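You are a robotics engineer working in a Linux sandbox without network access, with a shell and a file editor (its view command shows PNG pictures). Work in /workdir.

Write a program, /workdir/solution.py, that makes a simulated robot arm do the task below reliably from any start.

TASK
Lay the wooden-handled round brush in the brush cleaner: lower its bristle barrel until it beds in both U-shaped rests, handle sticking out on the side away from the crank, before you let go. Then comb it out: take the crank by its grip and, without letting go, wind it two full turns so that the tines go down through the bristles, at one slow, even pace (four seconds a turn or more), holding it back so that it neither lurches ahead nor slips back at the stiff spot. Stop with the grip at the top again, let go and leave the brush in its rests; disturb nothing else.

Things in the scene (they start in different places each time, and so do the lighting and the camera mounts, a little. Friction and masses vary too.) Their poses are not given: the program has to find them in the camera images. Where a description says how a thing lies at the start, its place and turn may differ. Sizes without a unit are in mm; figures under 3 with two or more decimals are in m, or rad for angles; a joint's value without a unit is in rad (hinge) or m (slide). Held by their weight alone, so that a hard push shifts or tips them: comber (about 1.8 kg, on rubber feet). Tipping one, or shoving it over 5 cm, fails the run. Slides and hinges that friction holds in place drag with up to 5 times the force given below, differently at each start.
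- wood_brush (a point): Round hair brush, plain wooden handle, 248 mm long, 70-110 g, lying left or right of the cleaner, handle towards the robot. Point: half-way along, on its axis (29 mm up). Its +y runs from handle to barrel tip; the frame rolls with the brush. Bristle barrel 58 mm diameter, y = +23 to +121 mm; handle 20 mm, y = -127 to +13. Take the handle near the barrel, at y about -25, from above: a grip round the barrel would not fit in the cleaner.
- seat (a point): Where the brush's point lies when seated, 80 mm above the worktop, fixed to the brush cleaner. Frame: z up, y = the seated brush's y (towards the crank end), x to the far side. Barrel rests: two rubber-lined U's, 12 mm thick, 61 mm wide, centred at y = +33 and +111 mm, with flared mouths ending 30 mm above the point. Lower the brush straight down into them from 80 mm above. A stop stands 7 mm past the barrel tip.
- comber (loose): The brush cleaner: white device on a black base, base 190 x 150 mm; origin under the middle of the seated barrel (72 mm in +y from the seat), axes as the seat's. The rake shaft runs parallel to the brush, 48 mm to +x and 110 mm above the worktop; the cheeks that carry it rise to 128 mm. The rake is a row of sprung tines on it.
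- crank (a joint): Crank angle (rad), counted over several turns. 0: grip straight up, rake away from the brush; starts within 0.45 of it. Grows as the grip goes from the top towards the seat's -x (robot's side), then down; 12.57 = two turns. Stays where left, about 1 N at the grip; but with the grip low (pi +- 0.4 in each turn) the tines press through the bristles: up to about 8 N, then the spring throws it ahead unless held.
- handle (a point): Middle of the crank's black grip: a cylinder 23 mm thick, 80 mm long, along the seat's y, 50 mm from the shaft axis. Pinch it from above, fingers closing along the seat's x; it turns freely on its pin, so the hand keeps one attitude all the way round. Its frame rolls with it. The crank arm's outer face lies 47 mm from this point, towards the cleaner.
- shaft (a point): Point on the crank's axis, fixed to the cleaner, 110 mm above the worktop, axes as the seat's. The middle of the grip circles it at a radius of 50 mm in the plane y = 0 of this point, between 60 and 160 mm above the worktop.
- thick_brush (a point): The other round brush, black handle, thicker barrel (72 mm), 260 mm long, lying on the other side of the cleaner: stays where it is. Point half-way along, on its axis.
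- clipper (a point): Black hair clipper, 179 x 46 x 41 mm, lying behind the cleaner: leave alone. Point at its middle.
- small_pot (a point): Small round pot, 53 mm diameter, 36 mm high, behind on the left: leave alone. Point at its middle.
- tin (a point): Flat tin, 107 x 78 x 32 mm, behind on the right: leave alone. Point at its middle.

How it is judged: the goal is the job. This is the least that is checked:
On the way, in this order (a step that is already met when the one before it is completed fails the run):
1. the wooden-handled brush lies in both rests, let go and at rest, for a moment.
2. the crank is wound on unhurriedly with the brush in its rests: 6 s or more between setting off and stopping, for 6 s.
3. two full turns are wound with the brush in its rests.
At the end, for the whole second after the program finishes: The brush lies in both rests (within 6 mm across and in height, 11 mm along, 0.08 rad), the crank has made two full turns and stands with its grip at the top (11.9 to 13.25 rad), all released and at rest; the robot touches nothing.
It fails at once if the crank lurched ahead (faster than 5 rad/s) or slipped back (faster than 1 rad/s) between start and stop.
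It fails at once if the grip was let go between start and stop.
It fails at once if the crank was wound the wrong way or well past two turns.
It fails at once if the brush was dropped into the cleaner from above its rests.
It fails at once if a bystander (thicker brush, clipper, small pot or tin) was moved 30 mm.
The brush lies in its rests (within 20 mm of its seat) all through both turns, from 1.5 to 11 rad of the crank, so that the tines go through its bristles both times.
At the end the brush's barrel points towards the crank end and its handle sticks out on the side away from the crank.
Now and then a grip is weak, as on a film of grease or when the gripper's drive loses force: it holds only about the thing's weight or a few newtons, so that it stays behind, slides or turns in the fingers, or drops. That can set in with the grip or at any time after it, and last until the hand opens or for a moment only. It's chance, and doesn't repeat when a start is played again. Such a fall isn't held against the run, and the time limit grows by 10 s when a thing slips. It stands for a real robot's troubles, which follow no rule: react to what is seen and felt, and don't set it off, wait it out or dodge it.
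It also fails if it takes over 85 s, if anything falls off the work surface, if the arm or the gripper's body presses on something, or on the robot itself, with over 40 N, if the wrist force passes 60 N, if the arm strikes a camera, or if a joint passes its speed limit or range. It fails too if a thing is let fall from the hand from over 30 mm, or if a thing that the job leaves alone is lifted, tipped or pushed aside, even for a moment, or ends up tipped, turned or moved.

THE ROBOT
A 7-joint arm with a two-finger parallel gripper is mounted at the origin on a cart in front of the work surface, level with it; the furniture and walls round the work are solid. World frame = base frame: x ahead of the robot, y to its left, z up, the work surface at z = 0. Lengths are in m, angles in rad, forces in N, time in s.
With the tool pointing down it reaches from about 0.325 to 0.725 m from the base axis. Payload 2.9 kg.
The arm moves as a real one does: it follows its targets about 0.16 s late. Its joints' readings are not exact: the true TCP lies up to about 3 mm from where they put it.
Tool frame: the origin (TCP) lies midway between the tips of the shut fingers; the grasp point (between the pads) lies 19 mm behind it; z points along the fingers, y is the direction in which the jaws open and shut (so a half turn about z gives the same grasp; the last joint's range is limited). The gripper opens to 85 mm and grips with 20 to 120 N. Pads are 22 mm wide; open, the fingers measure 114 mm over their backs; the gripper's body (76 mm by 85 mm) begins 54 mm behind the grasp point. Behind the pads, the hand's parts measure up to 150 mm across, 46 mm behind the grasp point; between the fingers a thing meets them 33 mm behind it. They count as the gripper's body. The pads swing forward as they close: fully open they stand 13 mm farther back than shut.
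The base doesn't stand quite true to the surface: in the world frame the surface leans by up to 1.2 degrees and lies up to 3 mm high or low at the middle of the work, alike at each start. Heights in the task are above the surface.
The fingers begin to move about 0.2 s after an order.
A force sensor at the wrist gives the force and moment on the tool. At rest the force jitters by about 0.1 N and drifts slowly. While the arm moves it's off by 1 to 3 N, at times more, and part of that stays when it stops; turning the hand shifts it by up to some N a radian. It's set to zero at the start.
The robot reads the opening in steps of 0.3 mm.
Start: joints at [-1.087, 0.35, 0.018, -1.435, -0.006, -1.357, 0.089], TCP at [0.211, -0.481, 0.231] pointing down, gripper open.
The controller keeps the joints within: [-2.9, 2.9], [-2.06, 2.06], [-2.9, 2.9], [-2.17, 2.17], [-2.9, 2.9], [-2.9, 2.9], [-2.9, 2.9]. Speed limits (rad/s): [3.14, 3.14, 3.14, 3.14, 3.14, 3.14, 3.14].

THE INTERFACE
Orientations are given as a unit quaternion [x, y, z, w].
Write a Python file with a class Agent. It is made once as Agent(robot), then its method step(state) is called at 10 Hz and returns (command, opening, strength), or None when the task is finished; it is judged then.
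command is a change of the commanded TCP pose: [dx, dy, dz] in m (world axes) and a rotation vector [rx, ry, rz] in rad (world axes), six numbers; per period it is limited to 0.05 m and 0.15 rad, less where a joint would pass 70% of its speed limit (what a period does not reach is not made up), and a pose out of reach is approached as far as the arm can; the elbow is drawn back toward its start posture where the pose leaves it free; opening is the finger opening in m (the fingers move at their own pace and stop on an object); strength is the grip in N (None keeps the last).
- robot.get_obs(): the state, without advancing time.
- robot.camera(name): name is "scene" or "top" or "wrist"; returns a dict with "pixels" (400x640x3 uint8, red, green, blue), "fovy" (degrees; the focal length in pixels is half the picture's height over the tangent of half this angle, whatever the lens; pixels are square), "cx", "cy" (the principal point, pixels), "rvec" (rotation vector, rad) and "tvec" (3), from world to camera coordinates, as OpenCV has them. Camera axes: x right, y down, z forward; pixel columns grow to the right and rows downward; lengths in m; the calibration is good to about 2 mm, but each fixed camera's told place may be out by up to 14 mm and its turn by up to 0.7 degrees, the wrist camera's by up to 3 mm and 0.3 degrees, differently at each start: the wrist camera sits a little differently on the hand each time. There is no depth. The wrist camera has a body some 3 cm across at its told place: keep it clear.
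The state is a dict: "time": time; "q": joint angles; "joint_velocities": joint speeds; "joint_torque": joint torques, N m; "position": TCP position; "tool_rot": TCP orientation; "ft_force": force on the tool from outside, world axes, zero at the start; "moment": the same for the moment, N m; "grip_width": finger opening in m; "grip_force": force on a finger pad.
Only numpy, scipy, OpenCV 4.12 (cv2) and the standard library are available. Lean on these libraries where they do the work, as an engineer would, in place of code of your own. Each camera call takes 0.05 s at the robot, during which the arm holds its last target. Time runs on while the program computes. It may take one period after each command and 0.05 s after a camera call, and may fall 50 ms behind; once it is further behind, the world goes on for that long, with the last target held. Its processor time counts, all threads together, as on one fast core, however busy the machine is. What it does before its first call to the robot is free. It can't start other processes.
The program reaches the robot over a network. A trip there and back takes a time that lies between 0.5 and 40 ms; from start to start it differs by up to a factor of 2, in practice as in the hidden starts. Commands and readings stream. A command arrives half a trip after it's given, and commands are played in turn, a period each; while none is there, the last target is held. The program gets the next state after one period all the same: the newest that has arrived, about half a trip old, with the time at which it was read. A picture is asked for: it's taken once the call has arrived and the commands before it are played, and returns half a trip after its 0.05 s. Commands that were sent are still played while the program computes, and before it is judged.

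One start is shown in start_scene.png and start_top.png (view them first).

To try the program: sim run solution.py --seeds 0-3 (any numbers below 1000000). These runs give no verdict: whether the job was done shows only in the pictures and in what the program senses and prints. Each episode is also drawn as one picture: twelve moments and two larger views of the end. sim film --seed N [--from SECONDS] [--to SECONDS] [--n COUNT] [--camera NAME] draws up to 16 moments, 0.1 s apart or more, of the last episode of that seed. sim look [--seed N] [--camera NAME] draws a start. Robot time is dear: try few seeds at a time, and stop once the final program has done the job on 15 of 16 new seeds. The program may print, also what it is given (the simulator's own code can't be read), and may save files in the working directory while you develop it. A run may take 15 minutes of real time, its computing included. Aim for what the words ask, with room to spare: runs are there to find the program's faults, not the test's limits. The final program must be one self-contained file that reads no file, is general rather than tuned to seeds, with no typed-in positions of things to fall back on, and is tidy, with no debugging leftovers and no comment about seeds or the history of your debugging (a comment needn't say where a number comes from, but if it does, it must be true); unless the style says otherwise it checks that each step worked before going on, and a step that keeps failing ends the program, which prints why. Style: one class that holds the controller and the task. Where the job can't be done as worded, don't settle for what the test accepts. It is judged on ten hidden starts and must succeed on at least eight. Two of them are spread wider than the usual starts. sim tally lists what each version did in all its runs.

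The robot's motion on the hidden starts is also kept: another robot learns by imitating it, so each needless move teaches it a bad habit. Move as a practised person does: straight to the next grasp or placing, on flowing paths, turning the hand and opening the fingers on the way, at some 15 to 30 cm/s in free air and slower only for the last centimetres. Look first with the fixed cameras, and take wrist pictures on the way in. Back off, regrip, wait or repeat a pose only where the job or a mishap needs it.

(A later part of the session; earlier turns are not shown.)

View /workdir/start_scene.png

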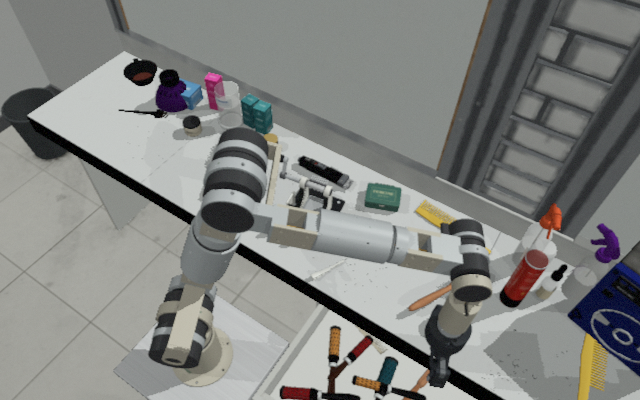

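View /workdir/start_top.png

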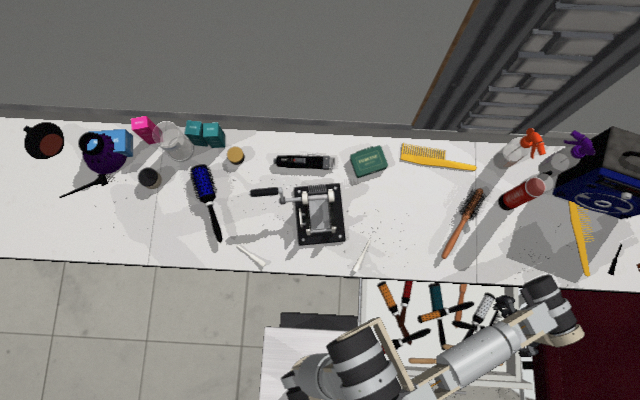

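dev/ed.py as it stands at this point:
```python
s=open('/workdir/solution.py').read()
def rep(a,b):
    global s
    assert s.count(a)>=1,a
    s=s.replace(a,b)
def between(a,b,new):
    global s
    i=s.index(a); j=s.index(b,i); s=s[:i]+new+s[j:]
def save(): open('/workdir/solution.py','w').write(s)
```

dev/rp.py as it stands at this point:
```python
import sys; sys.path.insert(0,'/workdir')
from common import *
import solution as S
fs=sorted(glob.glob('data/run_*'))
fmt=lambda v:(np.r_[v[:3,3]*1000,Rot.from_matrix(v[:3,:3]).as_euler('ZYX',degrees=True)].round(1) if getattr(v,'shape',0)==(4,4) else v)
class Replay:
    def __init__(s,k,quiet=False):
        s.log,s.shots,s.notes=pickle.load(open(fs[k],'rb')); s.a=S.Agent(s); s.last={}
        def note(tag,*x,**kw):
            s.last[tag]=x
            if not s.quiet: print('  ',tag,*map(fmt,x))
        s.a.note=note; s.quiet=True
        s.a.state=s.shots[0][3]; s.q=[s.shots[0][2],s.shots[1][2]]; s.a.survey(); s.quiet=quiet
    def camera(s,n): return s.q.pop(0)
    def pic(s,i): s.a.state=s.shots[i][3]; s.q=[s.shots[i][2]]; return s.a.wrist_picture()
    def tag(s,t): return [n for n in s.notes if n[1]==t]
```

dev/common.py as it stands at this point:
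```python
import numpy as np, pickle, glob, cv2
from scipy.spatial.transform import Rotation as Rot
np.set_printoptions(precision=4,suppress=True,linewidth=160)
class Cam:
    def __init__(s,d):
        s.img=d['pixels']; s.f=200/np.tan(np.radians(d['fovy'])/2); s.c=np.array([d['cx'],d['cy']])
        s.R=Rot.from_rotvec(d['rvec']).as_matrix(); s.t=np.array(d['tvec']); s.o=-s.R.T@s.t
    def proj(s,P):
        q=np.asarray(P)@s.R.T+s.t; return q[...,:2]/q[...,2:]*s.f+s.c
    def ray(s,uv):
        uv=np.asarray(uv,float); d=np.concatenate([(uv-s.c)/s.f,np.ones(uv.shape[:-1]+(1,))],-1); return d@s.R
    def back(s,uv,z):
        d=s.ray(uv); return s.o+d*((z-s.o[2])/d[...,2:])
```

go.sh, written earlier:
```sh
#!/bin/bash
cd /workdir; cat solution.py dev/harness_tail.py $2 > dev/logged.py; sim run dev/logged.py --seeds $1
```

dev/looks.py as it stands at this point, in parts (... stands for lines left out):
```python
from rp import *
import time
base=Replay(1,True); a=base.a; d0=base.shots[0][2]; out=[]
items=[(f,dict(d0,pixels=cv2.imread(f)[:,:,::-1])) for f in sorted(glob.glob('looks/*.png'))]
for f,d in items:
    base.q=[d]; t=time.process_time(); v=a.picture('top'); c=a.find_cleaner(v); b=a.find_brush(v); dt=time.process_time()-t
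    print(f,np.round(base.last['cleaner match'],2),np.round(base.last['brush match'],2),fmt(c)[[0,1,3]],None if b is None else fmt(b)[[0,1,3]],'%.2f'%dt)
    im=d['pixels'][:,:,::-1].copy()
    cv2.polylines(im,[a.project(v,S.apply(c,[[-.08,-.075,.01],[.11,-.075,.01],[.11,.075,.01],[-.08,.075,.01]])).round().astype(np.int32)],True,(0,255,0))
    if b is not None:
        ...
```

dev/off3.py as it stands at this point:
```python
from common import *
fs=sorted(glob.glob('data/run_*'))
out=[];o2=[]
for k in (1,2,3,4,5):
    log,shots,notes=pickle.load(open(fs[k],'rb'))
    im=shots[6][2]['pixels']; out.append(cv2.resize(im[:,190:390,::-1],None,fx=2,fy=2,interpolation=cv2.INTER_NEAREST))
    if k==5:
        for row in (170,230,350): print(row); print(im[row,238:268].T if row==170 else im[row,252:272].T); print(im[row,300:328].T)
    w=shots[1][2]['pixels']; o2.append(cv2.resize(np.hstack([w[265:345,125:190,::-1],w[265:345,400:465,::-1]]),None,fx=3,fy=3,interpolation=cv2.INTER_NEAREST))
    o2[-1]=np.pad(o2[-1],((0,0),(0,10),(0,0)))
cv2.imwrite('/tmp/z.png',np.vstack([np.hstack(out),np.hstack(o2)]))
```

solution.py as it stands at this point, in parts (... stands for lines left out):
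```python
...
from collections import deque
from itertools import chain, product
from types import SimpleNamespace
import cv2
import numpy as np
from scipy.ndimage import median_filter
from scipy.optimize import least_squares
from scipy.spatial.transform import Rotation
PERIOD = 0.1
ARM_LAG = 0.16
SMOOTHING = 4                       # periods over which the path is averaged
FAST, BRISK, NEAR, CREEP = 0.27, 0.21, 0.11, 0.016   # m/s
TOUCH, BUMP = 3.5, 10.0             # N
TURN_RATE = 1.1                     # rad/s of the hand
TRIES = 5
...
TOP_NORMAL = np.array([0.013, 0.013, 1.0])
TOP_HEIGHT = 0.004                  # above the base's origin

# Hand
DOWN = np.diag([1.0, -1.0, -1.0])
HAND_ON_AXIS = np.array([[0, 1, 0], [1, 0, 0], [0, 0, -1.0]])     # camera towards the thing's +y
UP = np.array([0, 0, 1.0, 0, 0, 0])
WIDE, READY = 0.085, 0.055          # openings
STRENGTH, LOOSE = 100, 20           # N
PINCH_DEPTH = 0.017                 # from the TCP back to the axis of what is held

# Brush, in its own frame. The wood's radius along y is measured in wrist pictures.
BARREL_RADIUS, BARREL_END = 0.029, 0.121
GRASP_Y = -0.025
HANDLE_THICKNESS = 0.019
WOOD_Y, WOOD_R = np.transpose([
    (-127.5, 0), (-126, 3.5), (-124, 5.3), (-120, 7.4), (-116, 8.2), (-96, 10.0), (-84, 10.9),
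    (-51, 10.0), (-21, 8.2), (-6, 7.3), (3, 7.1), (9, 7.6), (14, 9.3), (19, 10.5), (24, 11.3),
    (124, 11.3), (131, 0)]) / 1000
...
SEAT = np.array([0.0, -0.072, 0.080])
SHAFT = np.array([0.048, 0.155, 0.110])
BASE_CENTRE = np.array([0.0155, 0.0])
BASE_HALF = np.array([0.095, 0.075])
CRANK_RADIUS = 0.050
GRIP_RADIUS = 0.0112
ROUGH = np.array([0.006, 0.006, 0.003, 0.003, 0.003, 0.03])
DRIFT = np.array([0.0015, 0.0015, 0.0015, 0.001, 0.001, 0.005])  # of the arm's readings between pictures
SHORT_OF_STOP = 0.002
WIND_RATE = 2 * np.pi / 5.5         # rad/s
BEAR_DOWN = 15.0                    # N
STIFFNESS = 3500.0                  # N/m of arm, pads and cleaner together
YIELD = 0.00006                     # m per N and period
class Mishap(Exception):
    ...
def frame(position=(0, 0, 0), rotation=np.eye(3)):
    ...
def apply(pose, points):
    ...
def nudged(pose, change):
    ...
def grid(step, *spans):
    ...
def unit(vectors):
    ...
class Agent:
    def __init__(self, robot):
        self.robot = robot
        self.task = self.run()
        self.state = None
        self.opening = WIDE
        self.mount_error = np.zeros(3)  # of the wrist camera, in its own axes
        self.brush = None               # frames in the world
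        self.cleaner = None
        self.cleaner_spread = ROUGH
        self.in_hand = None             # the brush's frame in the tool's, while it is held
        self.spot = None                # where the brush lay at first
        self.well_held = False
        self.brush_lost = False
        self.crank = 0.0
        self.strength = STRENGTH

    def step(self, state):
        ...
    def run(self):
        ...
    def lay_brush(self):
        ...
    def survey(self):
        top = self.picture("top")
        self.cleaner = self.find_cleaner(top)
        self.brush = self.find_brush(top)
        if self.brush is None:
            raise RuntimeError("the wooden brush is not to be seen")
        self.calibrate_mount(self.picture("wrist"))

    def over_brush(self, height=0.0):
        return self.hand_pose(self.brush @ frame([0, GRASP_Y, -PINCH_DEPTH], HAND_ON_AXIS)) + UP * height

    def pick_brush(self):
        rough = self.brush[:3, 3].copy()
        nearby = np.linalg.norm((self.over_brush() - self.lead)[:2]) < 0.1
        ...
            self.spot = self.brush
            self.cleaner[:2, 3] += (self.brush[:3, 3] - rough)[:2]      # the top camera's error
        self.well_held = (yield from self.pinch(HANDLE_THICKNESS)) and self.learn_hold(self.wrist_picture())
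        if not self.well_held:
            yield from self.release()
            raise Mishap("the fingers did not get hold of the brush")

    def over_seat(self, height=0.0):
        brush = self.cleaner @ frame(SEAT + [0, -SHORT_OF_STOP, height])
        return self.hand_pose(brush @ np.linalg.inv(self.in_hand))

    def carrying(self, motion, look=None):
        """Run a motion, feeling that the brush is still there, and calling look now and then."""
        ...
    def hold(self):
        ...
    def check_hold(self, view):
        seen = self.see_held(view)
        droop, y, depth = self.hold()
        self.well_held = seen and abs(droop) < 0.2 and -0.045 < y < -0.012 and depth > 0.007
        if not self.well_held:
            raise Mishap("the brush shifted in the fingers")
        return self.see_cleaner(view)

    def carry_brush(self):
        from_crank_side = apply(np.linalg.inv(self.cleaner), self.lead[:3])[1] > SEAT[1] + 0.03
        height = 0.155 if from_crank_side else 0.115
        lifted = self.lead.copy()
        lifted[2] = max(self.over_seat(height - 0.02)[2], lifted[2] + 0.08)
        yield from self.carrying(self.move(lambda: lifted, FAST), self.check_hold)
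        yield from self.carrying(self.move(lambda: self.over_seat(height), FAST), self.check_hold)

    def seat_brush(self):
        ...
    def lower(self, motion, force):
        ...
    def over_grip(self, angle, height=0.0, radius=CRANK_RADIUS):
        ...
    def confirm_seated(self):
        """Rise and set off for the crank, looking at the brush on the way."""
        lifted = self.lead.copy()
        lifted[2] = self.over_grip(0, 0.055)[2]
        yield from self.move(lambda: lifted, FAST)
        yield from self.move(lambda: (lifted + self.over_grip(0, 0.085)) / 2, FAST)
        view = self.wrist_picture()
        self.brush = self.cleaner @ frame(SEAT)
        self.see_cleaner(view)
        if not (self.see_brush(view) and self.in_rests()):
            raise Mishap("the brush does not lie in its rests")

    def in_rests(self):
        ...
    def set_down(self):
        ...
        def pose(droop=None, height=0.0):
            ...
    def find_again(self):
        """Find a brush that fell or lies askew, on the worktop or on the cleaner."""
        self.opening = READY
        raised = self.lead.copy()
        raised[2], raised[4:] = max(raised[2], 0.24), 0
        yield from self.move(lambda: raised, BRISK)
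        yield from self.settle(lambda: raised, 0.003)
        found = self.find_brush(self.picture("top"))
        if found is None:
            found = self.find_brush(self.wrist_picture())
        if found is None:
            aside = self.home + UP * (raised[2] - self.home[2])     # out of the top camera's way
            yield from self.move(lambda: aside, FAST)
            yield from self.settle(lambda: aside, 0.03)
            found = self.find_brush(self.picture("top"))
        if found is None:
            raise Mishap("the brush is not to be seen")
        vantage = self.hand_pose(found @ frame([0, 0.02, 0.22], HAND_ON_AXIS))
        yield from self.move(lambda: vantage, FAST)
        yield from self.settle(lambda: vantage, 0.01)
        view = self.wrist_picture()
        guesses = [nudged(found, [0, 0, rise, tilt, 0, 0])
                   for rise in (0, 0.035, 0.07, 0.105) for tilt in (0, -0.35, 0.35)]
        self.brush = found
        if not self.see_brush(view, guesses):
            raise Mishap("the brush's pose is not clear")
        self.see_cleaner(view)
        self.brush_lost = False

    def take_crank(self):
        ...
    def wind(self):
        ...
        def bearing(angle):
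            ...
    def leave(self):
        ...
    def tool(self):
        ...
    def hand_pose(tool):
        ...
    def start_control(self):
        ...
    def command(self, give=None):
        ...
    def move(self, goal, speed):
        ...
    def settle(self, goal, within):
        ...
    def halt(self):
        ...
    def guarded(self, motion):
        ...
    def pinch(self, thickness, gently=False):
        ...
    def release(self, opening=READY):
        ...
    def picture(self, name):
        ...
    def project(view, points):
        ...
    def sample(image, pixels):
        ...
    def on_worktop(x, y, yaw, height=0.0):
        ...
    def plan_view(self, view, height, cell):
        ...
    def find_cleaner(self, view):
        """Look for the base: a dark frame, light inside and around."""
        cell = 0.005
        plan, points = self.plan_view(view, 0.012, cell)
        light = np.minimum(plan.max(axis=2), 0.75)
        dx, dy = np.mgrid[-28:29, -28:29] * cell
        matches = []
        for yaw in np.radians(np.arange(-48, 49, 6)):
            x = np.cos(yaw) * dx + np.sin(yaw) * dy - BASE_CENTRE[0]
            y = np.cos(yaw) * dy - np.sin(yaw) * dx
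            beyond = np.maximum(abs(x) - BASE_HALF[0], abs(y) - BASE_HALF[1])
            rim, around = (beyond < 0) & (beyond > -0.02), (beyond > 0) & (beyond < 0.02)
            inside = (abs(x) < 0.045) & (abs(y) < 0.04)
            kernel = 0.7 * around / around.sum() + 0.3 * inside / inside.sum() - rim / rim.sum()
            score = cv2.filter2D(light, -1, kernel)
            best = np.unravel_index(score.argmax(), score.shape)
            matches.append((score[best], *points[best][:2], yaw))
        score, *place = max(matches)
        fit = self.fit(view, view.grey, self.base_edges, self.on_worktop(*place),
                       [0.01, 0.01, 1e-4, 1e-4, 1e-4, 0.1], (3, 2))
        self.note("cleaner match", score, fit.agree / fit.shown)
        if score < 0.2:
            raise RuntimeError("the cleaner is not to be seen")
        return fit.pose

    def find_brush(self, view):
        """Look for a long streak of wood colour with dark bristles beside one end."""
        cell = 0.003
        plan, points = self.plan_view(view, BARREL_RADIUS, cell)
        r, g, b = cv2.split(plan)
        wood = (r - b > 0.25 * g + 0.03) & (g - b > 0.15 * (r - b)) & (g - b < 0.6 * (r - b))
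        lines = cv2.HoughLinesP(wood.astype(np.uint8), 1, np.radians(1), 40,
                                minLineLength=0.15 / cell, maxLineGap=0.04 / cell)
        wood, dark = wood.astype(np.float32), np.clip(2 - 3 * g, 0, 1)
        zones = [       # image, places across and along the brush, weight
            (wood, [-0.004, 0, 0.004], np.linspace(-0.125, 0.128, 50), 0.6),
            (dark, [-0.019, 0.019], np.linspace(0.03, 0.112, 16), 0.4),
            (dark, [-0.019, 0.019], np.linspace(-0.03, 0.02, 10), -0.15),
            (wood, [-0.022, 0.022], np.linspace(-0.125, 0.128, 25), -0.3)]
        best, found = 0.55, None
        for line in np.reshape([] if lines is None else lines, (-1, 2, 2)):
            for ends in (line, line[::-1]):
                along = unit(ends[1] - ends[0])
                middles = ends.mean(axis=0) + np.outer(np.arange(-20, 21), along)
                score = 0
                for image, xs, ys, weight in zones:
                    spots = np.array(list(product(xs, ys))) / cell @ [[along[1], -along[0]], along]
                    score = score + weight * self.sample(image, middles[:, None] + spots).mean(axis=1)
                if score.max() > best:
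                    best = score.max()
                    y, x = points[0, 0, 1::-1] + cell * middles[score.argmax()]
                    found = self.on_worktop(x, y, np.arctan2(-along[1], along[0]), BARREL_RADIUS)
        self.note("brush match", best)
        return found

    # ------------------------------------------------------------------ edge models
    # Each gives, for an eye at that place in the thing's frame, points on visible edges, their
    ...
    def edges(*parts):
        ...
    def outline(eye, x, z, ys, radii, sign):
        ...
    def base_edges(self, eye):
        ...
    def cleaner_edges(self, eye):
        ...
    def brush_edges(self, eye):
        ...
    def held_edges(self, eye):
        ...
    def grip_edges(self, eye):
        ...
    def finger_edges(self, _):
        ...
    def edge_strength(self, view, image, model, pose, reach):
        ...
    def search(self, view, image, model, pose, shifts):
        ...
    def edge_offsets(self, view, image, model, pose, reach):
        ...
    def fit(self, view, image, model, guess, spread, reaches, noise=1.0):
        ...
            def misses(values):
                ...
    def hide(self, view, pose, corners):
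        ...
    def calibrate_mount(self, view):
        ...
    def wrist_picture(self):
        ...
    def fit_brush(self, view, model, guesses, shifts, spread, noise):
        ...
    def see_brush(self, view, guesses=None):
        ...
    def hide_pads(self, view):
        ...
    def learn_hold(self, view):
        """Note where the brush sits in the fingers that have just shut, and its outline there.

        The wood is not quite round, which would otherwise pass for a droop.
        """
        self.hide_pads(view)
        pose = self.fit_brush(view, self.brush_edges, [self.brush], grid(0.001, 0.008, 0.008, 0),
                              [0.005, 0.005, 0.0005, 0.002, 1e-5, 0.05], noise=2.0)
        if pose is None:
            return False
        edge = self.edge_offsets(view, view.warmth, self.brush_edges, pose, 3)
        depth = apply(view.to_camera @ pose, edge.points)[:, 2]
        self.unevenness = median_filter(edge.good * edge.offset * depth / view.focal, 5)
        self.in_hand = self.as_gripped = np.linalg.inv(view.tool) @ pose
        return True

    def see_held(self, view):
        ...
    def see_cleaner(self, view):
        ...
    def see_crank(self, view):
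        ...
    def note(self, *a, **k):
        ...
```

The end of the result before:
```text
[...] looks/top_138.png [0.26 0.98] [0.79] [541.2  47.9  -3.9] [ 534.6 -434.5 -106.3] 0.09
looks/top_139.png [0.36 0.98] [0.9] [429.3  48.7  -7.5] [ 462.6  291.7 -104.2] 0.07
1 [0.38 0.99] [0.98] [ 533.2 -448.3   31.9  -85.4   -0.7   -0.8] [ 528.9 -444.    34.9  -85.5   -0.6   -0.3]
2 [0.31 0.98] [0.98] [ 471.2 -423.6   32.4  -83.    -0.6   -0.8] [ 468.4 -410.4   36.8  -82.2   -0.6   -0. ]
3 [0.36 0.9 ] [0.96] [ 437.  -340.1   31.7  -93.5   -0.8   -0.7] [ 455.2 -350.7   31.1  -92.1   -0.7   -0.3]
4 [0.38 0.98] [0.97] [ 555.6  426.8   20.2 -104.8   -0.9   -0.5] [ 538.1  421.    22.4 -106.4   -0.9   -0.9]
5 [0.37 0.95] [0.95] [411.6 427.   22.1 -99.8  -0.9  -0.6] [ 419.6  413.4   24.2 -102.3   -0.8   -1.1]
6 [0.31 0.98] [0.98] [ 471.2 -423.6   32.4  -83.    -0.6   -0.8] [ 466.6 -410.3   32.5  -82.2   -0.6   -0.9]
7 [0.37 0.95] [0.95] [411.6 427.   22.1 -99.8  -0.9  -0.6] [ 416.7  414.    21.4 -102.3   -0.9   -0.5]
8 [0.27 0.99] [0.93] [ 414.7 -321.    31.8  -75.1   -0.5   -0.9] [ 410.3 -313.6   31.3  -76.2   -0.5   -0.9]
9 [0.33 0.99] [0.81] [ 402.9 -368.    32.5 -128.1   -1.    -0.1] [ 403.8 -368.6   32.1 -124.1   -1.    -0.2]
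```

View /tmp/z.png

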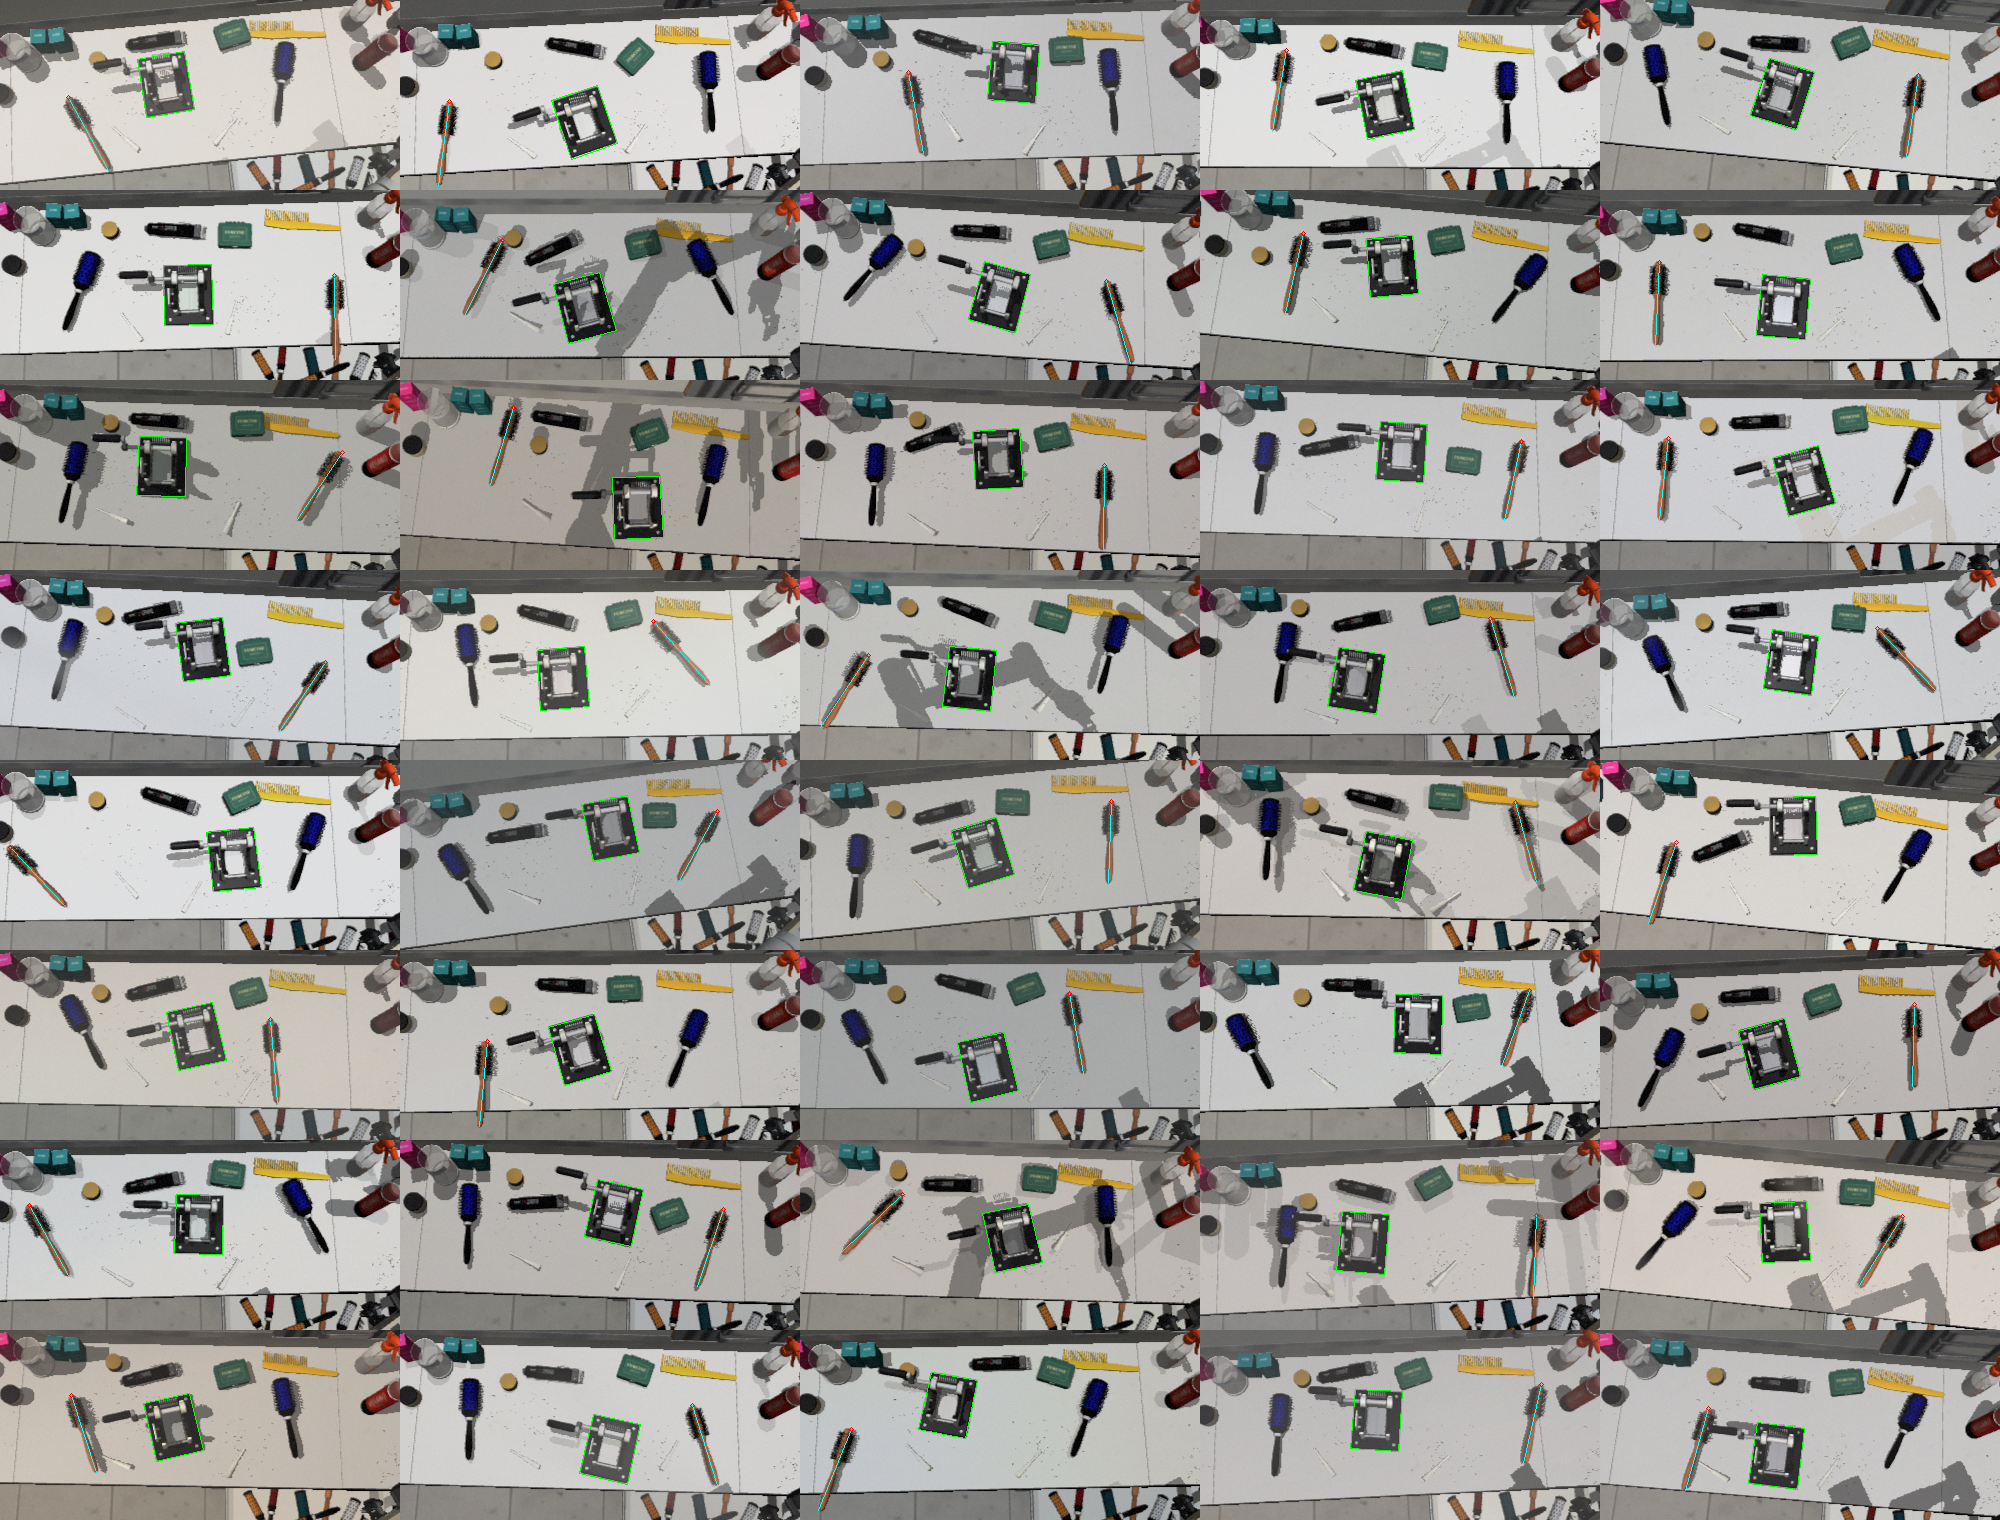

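```bash
cd /workdir/dev; python3 - <<'E'
from ed import *
between("        matches = []\n","    def find_brush",'''        yaws, scores = np.radians(np.arange(-48, 49, 6)), []
        for yaw in yaws:
            x = np.cos(yaw) * dx + np.sin(yaw) * dy - BASE_CENTRE[0]
            y = np.cos(yaw) * dy - np.sin(yaw) * dx
            beyond = np.maximum(abs(x) - BASE_HALF[0], abs(y) - BASE_HALF[1])
            rim, around = (beyond < 0) & (beyond > -0.02), (beyond > 0) & (beyond < 0.02)
            inside = (abs(x) < 0.045) & (abs(y) < 0.04)
            kernel = 0.7 * around / around.sum() + 0.3 * inside / inside.sum() - rim / rim.sum()
            scores.append(cv2.filter2D(light, -1, kernel))
        scores = np.dstack(scores)
        for _ in range(TRIES):
            row, column, turn = np.unravel_index(scores.argmax(), scores.shape)
            place = points[row, column]
            fit = self.fit(view, view.grey, self.base_edges, self.on_worktop(*place[:2], yaws[turn]),
                           [0.01, 0.01, 1e-4, 1e-4, 1e-4, 0.1], (3, 2))
            self.note("cleaner match", scores.max(), fit.agree / fit.shown, _)
            if fit.agree > 0.7 * fit.shown:
                return fit.pose
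            scores[np.linalg.norm(points - place, axis=2) < 0.04] = 0
        raise RuntimeError("the cleaner is not to be seen")

''')
rep('''        self.note("brush match", best)
        return found
''','''        self.note("brush match", best)
        if found is None:
            return None
        return self.fit(view, view.warmth, self.brush_edges, found, [0.01, 0.005, 1e-4, 1e-4, 1e-4, 0.1], (4, 2)).pose
''')
save()
E
cd ..; for s in $(seq 140 339); do p=$(sim look --seed $s --camera top | awk '{print $2}'); mv $p dev/looks/top_$s.png; done; cd dev
cat > looks2.py <<'E'
from rp import *
base=Replay(1,True); a=base.a; d0=base.shots[0][2]; rows=[]
for f in sorted(glob.glob('looks/*.png')):
    d=dict(d0,pixels=cv2.imread(f)[:,:,::-1]); base.q=[d]; v=a.picture('top')
    try: c=a.find_cleaner(v)
    except RuntimeError: print('NO CLEANER',f); continue
    b=a.find_brush(v)
    if b is None: print('NO BRUSH',f,base.last['brush match']); continue
    g=S.apply(np.linalg.inv(b)@c,[[.048+dx,y,.16] for dx in(-.012,.012) for y in np.linspace(.1,.198,10)])
    def clr(y0,y1,hw): return np.hypot(np.maximum(abs(g[:,0])-hw,0),np.maximum(np.maximum(y0-g[:,1],g[:,1]-y1),0)).min()*1000
    rows.append((int(f[10:13]),*base.last['cleaner match'],*base.last['brush match'],*fmt(c)[[0,1,3]],*fmt(b)[[0,1,3]],clr(-.045,-.005,.068),clr(-.07,.02,.05),clr(.03,.07,.025)))
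R=np.array(rows); print(R.min(0)); print(R.max(0)); print(R[np.argsort(R[:,-3:].min(1))[:12]].round(1)); print(R[np.argsort(R[:,4])[:4]].round(2)); print(R[np.argsort(R[:,2])[:4]].round(2)); np.save('data/looks.npy',R)
for k in range(1,len(fs)):
    r=Replay(k,True); print(k,fmt(r.a.brush),fmt(r.tag('brush')[2][2][0]))
E
python3 looks2.py
```

```text
NO CLEANER looks/top_146.png
NO CLEANER looks/top_201.png
[ 100.        0.2013    0.7788    0.        0.7016  410.5    -166.      -21.4     359.9    -477.4    -144.3       0.        0.        0.2804]
[339.       0.4582   0.9904   0.       0.9959 645.8    166.3     18.2    652.1    506.8    -39.8    573.709  582.8803 641.513 ]
[[ 204.     0.4    0.8    0.     0.9  532.9  106.9  -10.2  578.4  325.7  -71.     3.3    0.    19.6]
 [ 218.     0.4    1.     0.     0.9  567.7   73.7    9.8  542.2  285.2  -67.2   15.1    0.     0.3]
 [ 181.     0.4    1.     0.     0.9  469.    98.9    3.6  539.8  312.   -96.9    0.     0.    48.7]
 [ 333.     0.3    1.     0.     0.8  450.9  109.9    6.3  531.2  322.2  -87.8    0.     0.    70.8]
 [ 321.     0.3    0.9    0.     0.9  429.7  129.9   11.   518.7  349.3 -110.6    0.     0.    81.5]
 [ 315.     0.3    1.     0.     1.   475.    11.5    6.2  526.7  267.4 -107.4    0.     3.8   39.4]
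 [ 262.     0.3    1.     0.     0.9  426.9   57.7   11.1  421.2  278.7  -82.5    5.7    0.     5.3]
 [ 266.     0.3    1.     0.     0.9  506.9    9.    12.8  485.   271.3  -59.4    0.     9.2   49.3]
 [ 339.     0.3    0.9    0.     0.9  481.7  160.3   -6.8  521.5  353.5  -52.3    0.     0.     4.2]
 [ 135.     0.3    1.     0.     0.9  519.2   53.9   12.4  510.3  333.   -70.1    5.6   23.6   60.3]
 [ 264.     0.4    1.     0.     0.9  483.3  -26.5  -17.2  586.6  234.6  -74.9    8.9   26.9   76.5]
 [ 169.     0.3    1.     0.     0.9  541.1   17.9    4.9  522.7  271.2  -78.9   30.7   11.1   33.9]]
[[ 171.      0.27    0.97    0.      0.7   452.7    22.2     3.4   447.1  -343.6   -89.4   402.48  418.37  442.84]
 [ 274.      0.29    0.93    0.      0.71  561.3    12.7    13.7   471.    435.4   -62.6   164.87  182.87  216.89]
 [ 225.      0.34    0.99    0.      0.76  508.5   -67.5   -10.3   454.3  -466.9   -99.2   435.95  452.77  477.23]
 [ 116.      0.3     0.98    0.      0.78  483.3    89.4     4.    569.5  -279.8   -51.2   422.12  422.38  416.48]]
[[ 313.      0.34    0.78    0.      0.95  442.6   -90.3   -17.8   547.3   303.1  -101.    150.08  163.94  188.53]
 [ 279.      0.42    0.78    0.      0.92  540.7    45.3     1.1   519.   -279.5   -71.1   372.53  375.93  379.57]
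 [ 223.      0.35    0.82    0.      0.94  470.8   -29.      7.6   469.8  -370.    -92.8   378.02  395.96  421.91]
 [ 204.      0.38    0.84    0.      0.92  532.9   106.9   -10.2   578.4   325.7   -71.      3.28    0.     19.58]]
1 [ 533.5 -446.3   31.9  -85.6   -0.7   -0.8] [ 528.9 -444.    34.9  -85.5   -0.6   -0.3]
2 [ 470.8 -424.9   32.4  -81.6   -0.6   -0.8] [ 468.4 -410.4   36.8  -82.2   -0.6   -0. ]
3 [ 438.1 -343.    31.8  -92.3   -0.8   -0.7] [ 455.2 -350.7   31.1  -92.1   -0.7   -0.3]
4 [ 556.4  427.3   20.2 -105.6   -0.9   -0.5] [ 538.1  421.    22.4 -106.4   -0.9   -0.9]
5 [ 413.4  429.3   22.  -101.6   -0.9   -0.6] [ 419.6  413.4   24.2 -102.3   -0.8   -1.1]
6 [ 470.8 -424.9   32.4  -81.6   -0.6   -0.8] [ 466.6 -410.3   32.5  -82.2   -0.6   -0.9]
7 [ 413.4  429.3   22.  -101.6   -0.9   -0.6] [ 416.7  414.    21.4 -102.3   -0.9   -0.5]
8 [ 412.  -320.5   31.8  -75.3   -0.5   -0.9] [ 410.3 -313.6   31.3  -76.2   -0.5   -0.9]
9 [ 402.1 -370.1   32.6 -124.    -1.    -0.2] [ 403.8 -368.6   32.1 -124.1   -1.    -0.2]
```

```bash
cd /workdir/dev; python3 -c "
from common import *
R=np.load('data/looks.npy'); print(np.sort(R[:,-3:].min(1))[:25].round(0))
o=[]
for s in (146,201,204,218,181,333,321,315,262,266,339,135):
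    im=cv2.resize(cv2.imread(f'looks/top_{s}.png')[120:290,150:400],None,fx=2,fy=2); cv2.putText(im,str(s),(5,20),0,.7,(0,0,255),2); o.append(im)
cv2.imwrite('/tmp/z.png',np.vstack([np.hstack(o[i:i+4]) for i in (0,4,8)]))"
```

View /tmp/z.png

```text
[ 0.  0.  0.  0.  0.  0.  0.  0.  0.  6.  9. 11. 14. 17. 22. 26. 33. 36. 39. 39. 45. 45. 46. 48. 51.]
```

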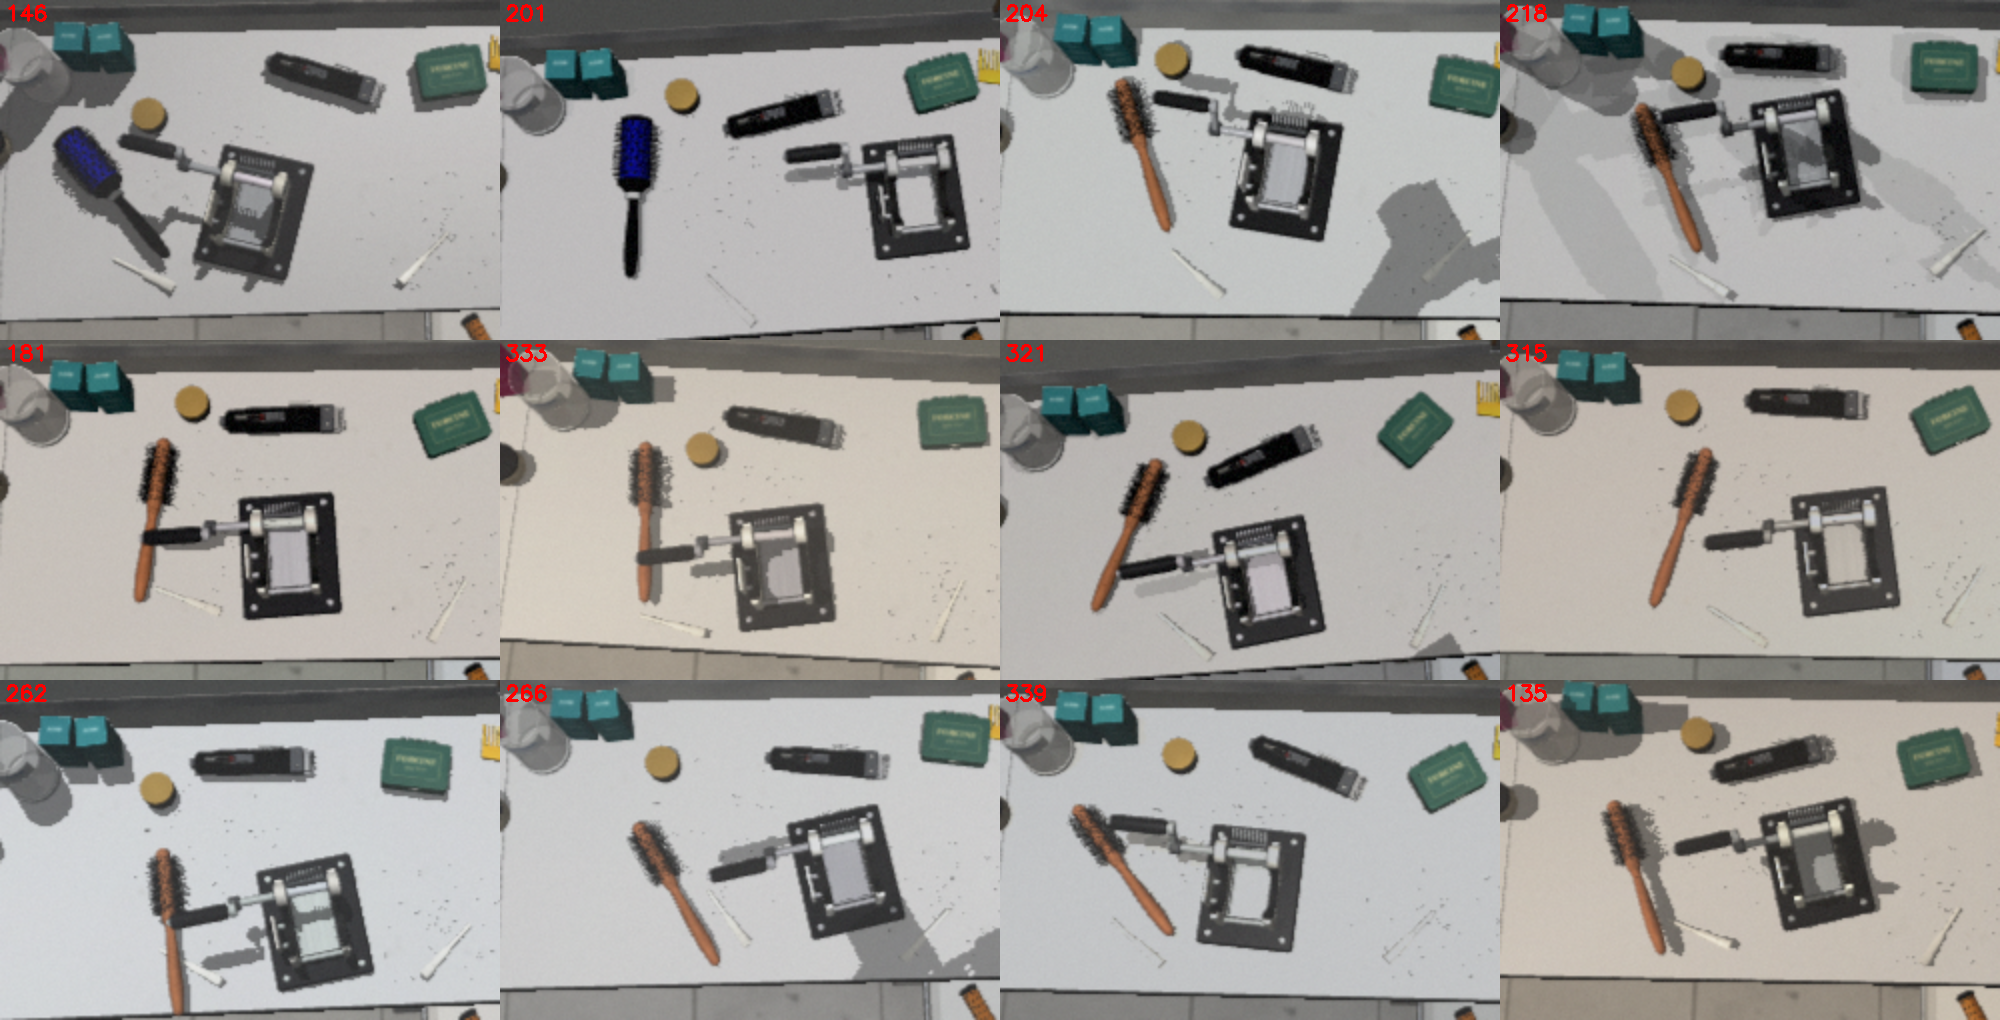

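```bash
cd /workdir/dev; python3 - <<'E'
from ed import *
between("    def over_brush","    def over_seat",'''    def lean_from_crank(self):
        """The least slant about the brush's axis along which hand and brush pass clear of the crank."""
        crank = apply(np.linalg.inv(self.brush) @ self.cleaner,
                      SHAFT + list(product((-0.03, 0, 0.03), np.linspace(-0.05, 0.045, 6), (0.035,))))
        x, y, z = crank.T
        room = np.select([abs(y - GRASP_Y) < 0.055, abs(y) < 0.14], [0.08, 0.042], -np.inf)
        side = -np.sign(x.mean())
        for lean in np.linspace(0, 0.6, 13):
            if np.all(z * np.sin(lean) - side * x * np.cos(lean) > room):
                break
        return side * lean

    def way_up(self):
        """The way off the lying brush, scaled to a rise of 1."""
        return np.r_[np.tan(self.lean) * self.brush[:3, 0], 0, 0, 0] + UP

    def over_brush(self, height=0.0):
        rolled = nudged(self.brush, [0, 0, 0, 0, 0.7 * self.lean, 0])
        return self.hand_pose(rolled @ frame([0, GRASP_Y, -PINCH_DEPTH], HAND_ON_AXIS)) + height * self.way_up()

    def pick_brush(self):
        rough = self.brush[:3, 3].copy()
        self.lean = self.lean_from_crank()
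        self.note("lean", self.lean)
        nearby = np.linalg.norm((self.over_brush() - self.lead)[:2]) < 0.1
        yield from self.move(lambda: self.over_brush(0.12 if nearby else 0.19), FAST)
        self.opening = READY
        seen = False
        for height, speed in ((0.11, BRISK), (0.03, BRISK), (0.0, NEAR)):
            seen |= self.see_brush(self.wrist_picture())
            if not seen and height < 0.1:
                raise Mishap("the brush is not where it was seen")
            yield from self.guarded(self.move(lambda: self.over_brush(height), speed))
        yield from self.guarded(self.settle(self.over_brush, 0.006))
        if self.spot is None:
            self.spot = self.brush @ frame([0.11 * np.tan(self.lean), 0, 0])
            self.cleaner[:2, 3] += (self.brush[:3, 3] - rough)[:2]      # the top camera's error
        self.well_held = (yield from self.pinch(HANDLE_THICKNESS)) and self.learn_hold(self.wrist_picture())
        if not self.well_held:
            yield from self.release()
            raise Mishap("the fingers did not get hold of the brush")

''')
rep('''        lifted = self.lead.copy()
        lifted[2] = max(self.over_seat(height - 0.02)[2], lifted[2] + 0.08)
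''','''        lifted = self.lead + self.way_up() * max(self.over_seat(height - 0.015)[2] - self.lead[2], 0)
''')
rep('''        pose = self.fit_brush(view, self.brush_edges, [self.brush], grid(0.001''','''        rolled = nudged(self.brush, [0, 0, 0, 0, 0.7 * self.lean, 0])
        pose = self.fit_brush(view, self.brush_edges, [rolled], grid(0.001''')
rep("PINCH_DEPTH = 0.017","PINCH_DEPTH = 0.014")
rep("depth > 0.007","depth > 0.005")
rep("WIDE, READY = 0.085, 0.055","WIDE, READY = 0.085, 0.048")
rep("        self.well_held = False\n        self.brush_lost","        self.lean = 0.0\n        self.well_held = False\n        self.brush_lost")
rep('''        raised = self.lead.copy()
        raised[2], raised[4:] = max(raised[2], 0.24), 0
''','''        low = self.lead[2] < 0.1
        raised = self.lead + (self.way_up() if low else UP) * max(0.24 - self.lead[2], 0)
        raised[4:] = 0
''')
save()
E
cat > off7.py <<'E'
from rp import *
base=Replay(1); a=base.a; d0=base.shots[0][2]
for s in (146,201):
    base.q=[dict(d0,pixels=cv2.imread(f'looks/top_{s}.png')[:,:,::-1])]; v=a.picture('top')
    of=a.fit
    def f(*x,**k):
        r=of(*x,**k); print(fmt(x[3]),fmt(r.pose),r.agree); r2=of(*x[:5],(4,3,2,2)); print('   ',fmt(r2.pose),r2.agree); return r
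    a.fit=f
    try: a.find_cleaner(v)
    except RuntimeError: pass
    a.fit=of
base.quiet=True
for s in (204,218,181,333,321,315,262,266,339,135,264,169,139,100,102):
    base.q=[dict(d0,pixels=cv2.imread(f'looks/top_{s}.png')[:,:,::-1])]; v=a.picture('top'); a.cleaner=a.find_cleaner(v); a.brush=a.find_brush(v); a.lean=a.lean_from_crank(); print(s,a.lean,a.over_brush(),a.way_up())
E
python3 off7.py
```

```text
[475.  160.   -4.3 -12.    0.6  -0.9] [473.8 158.8  -4.2 -13.9   0.5  -0.9] 71
    [474.  158.8  -4.2 -14.    0.5  -0.9] 72
   cleaner match 0.278275 0.6826923076923077 0
[ 255.  -680.     9.5  -42.     0.1   -1.1] [ 253.5 -680.3    9.5  -41.     0.1   -1.1] 19
    [ 251.  -679.6    9.6  -41.8    0.1   -1.1] 18
   cleaner match 0.18565287 0.18269230769230768 1
[625.   90.   -5.3 -18.    0.5  -0.9] [625.2  86.9  -5.3 -17.    0.5  -0.9] 33
    [625.2  86.   -5.2 -17.    0.5  -0.9] 35
   cleaner match 0.16169728 0.3173076923076923 2
[500.  280.   -6.1  48.    1.1   0.1] [498.9 278.3  -6.1  53.2   1.    0.2] 30
    [500.8 280.3  -6.2  55.6   1.    0.2] 32
   cleaner match 0.15068464 0.28846153846153844 3
[ 200.  -550.     8.5   48.     1.1    0.1] [ 202.  -551.1    8.5   50.     1.     0.1] 20
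    [ 203.1 -551.9    8.5   50.6    1.     0.1] 21
   cleaner match 0.14803919 0.19230769230769232 4
[500.  -95.   -1.3   6.    0.8  -0.7] [498.3 -97.   -1.2   6.8   0.8  -0.7] 65
    [498.2 -97.2  -1.2   7.    0.8  -0.6] 65
   cleaner match 0.33480528 0.625 0
[700.  135.   -6.9  12.    0.9  -0.6] [700.9 137.6  -6.9  13.    0.9  -0.6] 36
    [700.9 137.7  -6.9  13.1   0.9  -0.6] 36
   cleaner match 0.22243838 0.34615384615384615 1
[ 270.  -680.     9.3  -30.     0.3   -1. ] [ 270.8 -680.9    9.3  -32.2    0.2   -1. ] 14
    [ 272.1 -680.4    9.3  -33.1    0.2   -1. ] 17
   cleaner match 0.18322662 0.1346153846153846 2
[485.   10.   -2.4   6.    0.8  -0.7] [487.5  12.3  -2.5   5.6   0.8  -0.7] 26
    [487.5  12.8  -2.5   5.8   0.8  -0.7] 26
   cleaner match 0.16637214 0.25 3
[600.  390.   -8.9   6.    0.8  -0.7] [601.4 394.3  -8.9   2.6   0.8  -0.7] 38
    [601.5 394.6  -8.9   2.5   0.8  -0.7] 39
   cleaner match 0.164141 0.36538461538461536 4
204 -0.5499999999999999 [ 0.5563  0.3124  0.0087  0.3318  0.0165 -0.3931] [-0.1998  0.5796  0.9951  0.      0.      0.    ]
218 -0.6 [ 0.5212  0.2701  0.0099  0.3983  0.017  -0.4269] [-0.2654  0.6305  0.9953  0.      0.      0.    ]
181 -0.6 [ 0.5141  0.3092  0.0095 -0.1197  0.0114 -0.4345] [0.0816 0.6792 0.9901 0.     0.     0.    ]
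333 -0.6 [ 0.5063  0.3154  0.0095  0.0374  0.0135 -0.4325] [-0.0257  0.6836  0.9914  0.      0.      0.    ]
321 -0.5499999999999999 [ 0.4933  0.353   0.009  -0.3595  0.0076 -0.4017] [0.2156 0.5739 0.9897 0.     0.     0.    ]
315 -0.35 [ 0.5017  0.2715  0.0094 -0.3043  0.0085 -0.2613] [0.1093 0.3482 0.9941 0.     0.     0.    ]
262 -0.6 [ 0.397   0.2696  0.0115  0.1302  0.0146 -0.4312] [-0.0889  0.6783  0.9923  0.      0.      0.    ]
266 -0.3 [ 0.4648  0.2559  0.0099  0.5341  0.0178 -0.2146] [-0.1575  0.2662  0.9986  0.      0.      0.    ]
339 -0.6 [ 0.505   0.3335  0.0093  0.6573  0.0182 -0.4223] [-0.418   0.5416  0.9984  0.      0.      0.    ]
135 -0.09999999999999999 [ 0.4869  0.3233  0.0085  0.3477  0.0167 -0.0778] [-0.0342  0.0943  0.9992  0.      0.      0.    ]
264 -0.15 [ 0.5626  0.2265  0.0088  0.2637  0.0159 -0.1142] [-0.0394  0.1459  0.9986  0.      0.      0.    ]
169 -0.24999999999999997 [ 0.4985  0.2638  0.0093  0.1941  0.0153 -0.1852] [-0.0493  0.2505  0.9974  0.      0.      0.    ]
139 -0.35 [ 0.4353  0.2971  0.0099 -0.2802  0.0089 -0.2611] [0.1009 0.3508 0.9941 0.     0.     0.    ]
100 -0.0 [ 0.3964  0.3012  0.0099  0.5411  0.0178 -0.0044] [0. 0. 1. 0. 0. 0.]
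102 -0.0 [ 0.4562  0.2308  0.0101  0.1963  0.0153 -0.0102] [0. 0. 1. 0. 0. 0.]
```

```bash
cd /workdir/dev; sed -i 's/if fit.agree > 0.7 \* fit.shown:/if fit.agree > 0.5 * fit.shown:/' ../solution.py; ./go.sh 181,339,113,218; python3 summ.py 4; sim tally | tail -2
```

```text
seed 181: ran (34.29 s, 0.06 s of it while the program computed)
  peaks (forces smoothed over 0.04 s; joint_speed as a share of its limit): {'wrist_N': 17.99, 'joint_speed': 0.59}
  printed:
    7.6 s: the brush shifted in the fingers
    Done: the grip stands -0.02 rad from the top
seed 339: ran (28.94 s)
  peaks (forces smoothed over 0.04 s; joint_speed as a share of its limit): {'wrist_N': 18.76, 'joint_speed': 0.47}
  printed:
    Done: the grip stands -0.06 rad from the top
seed 113: ran (25.42 s)
  peaks (forces smoothed over 0.04 s; joint_speed as a share of its limit): {'wrist_N': 17.25, 'joint_speed': 0.34}
  printed:
    Done: the grip stands -0.06 rad from the top
seed 218: ran (29.15 s, 0.05 s of it while the program computed)
  peaks (forces smoothed over 0.04 s; joint_speed as a share of its limit): {'wrist_N': 16.15, 'joint_speed': 0.56}
  printed:
    Done: the grip stands +0.03 rad from the top
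seed 113 drawn, picture: /workdir/pics/film_17_113.png
seed 181 drawn, picture: /workdir/pics/film_17_181.png
seed 218 drawn, picture: /workdir/pics/film_17_218.png
seed 339 drawn, picture: /workdir/pics/film_17_339.png
4 run
== run -4 T 24.1 maxcpu [73, 79, 208]
 match 0.31 mount [ 0.8371 -3.1896  1.0566] 24 40
  brush 107/107 137/141 127/133 60/74 66/74 64/74 66/74 65/74 65/74 62/74 63/74 154/165
  cleaner 0/0 0/0 22/22 19/19 44/53 59/70 57/72 102/121 76/101 47/75 79/105
  crank 44/48 39/48 43/48
  brush at [ 503.2 -402.    31.6 -104.    -0.9   -0.5]  in-hand z [-14.9, -14.1, -13.9, -14.4, -14.3, -14.2, -14.2, -14.5]
  cleaner first/before/after [558.5 -64.2  -2.6  -2.6   0.7  -0.8] [570.7 -48.9  -5.2  -2.9   0.4  -0.3] [567.9 -49.2  -5.1  -2.1   0.4  -0.3]
  seat [array([-0.4,  1.8,  0.8])] seated [array([-0.4, -0.7,  0.4,  0. ,  0.3,  0. ])] crank [0.079, 0.074, -0.059]
  drag -3.3 peaks [(2.94, -9.9, 14.9), (9.24, -9.2, 14.9)] tanmax -0.4 rad -15.0..9.5 Fz -7.1..15.6 Mz 0.61 give [5. 3. 4.]
  weak [3.3, 11.7]
== run -3 T 27.6 maxcpu [63, 91, 141]
 match 0.27 mount [ 0.126  -1.3834 -0.1341] 26 40
  brush 75/87 101/143 109/135 49/74 61/75 61/74 61/73 62/75 64/75 57/72 128/165
  cleaner 41/50 54/105 58/103 37/50 55/67 54/68 96/126 75/104 44/67 76/101
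  crank 42/48 34/48 32/48
  brush at [495.8 333.4  21.9 -50.8  -0.1  -1. ]  in-hand z [-14.6, -13.9, -13.7, -13.8, -13.6, -13.6, -14.2]
  cleaner first/before/after [460.4 141.   -2.5  -5.5   0.7  -0.8] [463.9 137.7  -5.6  -5.    0.7  -0.6] [461.1 136.7  -4.9  -4.2   0.7  -0.7]
  seat [array([-0.8, -0.6, -1. ])] seated [array([-0.4, -5.1, -0.4,  0.1,  0. ,  0.1])] crank [-0.358, -0.356, -0.059]
  drag -3.3 peaks [(2.96, -9.1, 16.5), (9.25, -9.2, 17.2)] tanmax 0.5 rad -16.3..9.7 Fz -7.2..17.2 Mz 0.46 give [3.9 3.9 5.6]
  weak [5.8, 14.8]
== run -2 T 27.8 maxcpu [57, 85, 151]
 match 0.39 mount [ 2.0773 -1.3827  1.8279] 38 40
  brush 102/102 132/137 129/135 64/75 68/74 64/74 59/75 63/76 61/75 64/76 61/75 155/162
  cleaner 51/58 92/148 62/115 89/114 75/90 81/97 82/89 124/155 66/105 41/73 78/110
  crank 44/48 37/48 34/48
  brush at [503.6 272.5  22.5 -65.7  -0.4  -0.9]  in-hand z [-15.1, -9.3, -9.1, -8.6, -9.1, -9.3, -9.4, -9.3]
  cleaner first/before/after [538.1  59.5  -5.4  10.9   0.9  -0.6] [541.9  60.9  -5.7  11.2   0.7  -0.2] [543.1  61.3  -6.6  11.    0.7  -0.2]
  seat [array([-0.5, -0.7, -2. ])] seated [array([-0.4, -1.3,  0.3,  0. ,  0.2, -0. ])] crank [-0.452, -0.45, 0.032]
  drag -1.5 peaks [(2.98, -7.3, 15.1), (9.14, -6.4, 14.2)] tanmax 1.6 rad -15.8..10.0 Fz -4.9..16.1 Mz 0.74 give [3.3 1.9 5.2]
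  weak [5.6, 14.9]
== run -1 T 32.9 maxcpu [69, 69, 150]
 match 0.42 mount [-1.7527  0.8529 -0.4678] 34 40
  brush 132/134 132/141 129/135 55/75 51/78 56/79 52/81 55/82 99/107 124/133 125/137 55/73 61/76 62/76 63/74 59/76 61/76 60/75 60/76 160/171
  cleaner 64/74 0/0 67/92 84/112 69/90 37/50 49/70 58/72 109/133 71/97 41/62 85/108
  crank 42/48 35/48 35/48
  brush at [526.7 298.6  21.8 -97.8  -0.8  -0.6]  in-hand z [-13.2, -8.7, -6.4, -5.6, -5.5, 26.4, 56.8, 78.8, -13.8, -12.3, -12.5, -13.6]
  cleaner first/before/after [455.4  88.3  -3.9   2.6   0.8  -0.7] [458.1  84.6  -6.1   2.7   0.8  -0.4] [458.8  84.9  -5.5   2.7   0.8  -0.4]
  seat [array([ 0. ,  0.4, -0.7])] seated [array([-0.5, -1.6,  0.1, -0. , -0. ,  0.1])] crank [0.338, 0.336, -0.017]
  drag -3.3 peaks [(3.08, -9.5, 14.6), (9.37, -9.5, 15.1)] tanmax -1.0 rad -15.2..8.4 Fz -7.4..16.1 Mz 0.34 give [2.6 1.9 2.4]
  weak [6.0, 11.8, 20.7]
version 7, dev/logged.py: 4 runs, on seeds 113,181,218,339; peak wrist force 19 N, highest fall 3 mm, largest shift of a thing to be left alone 0 mm
The program as it stands hasn't run.
```

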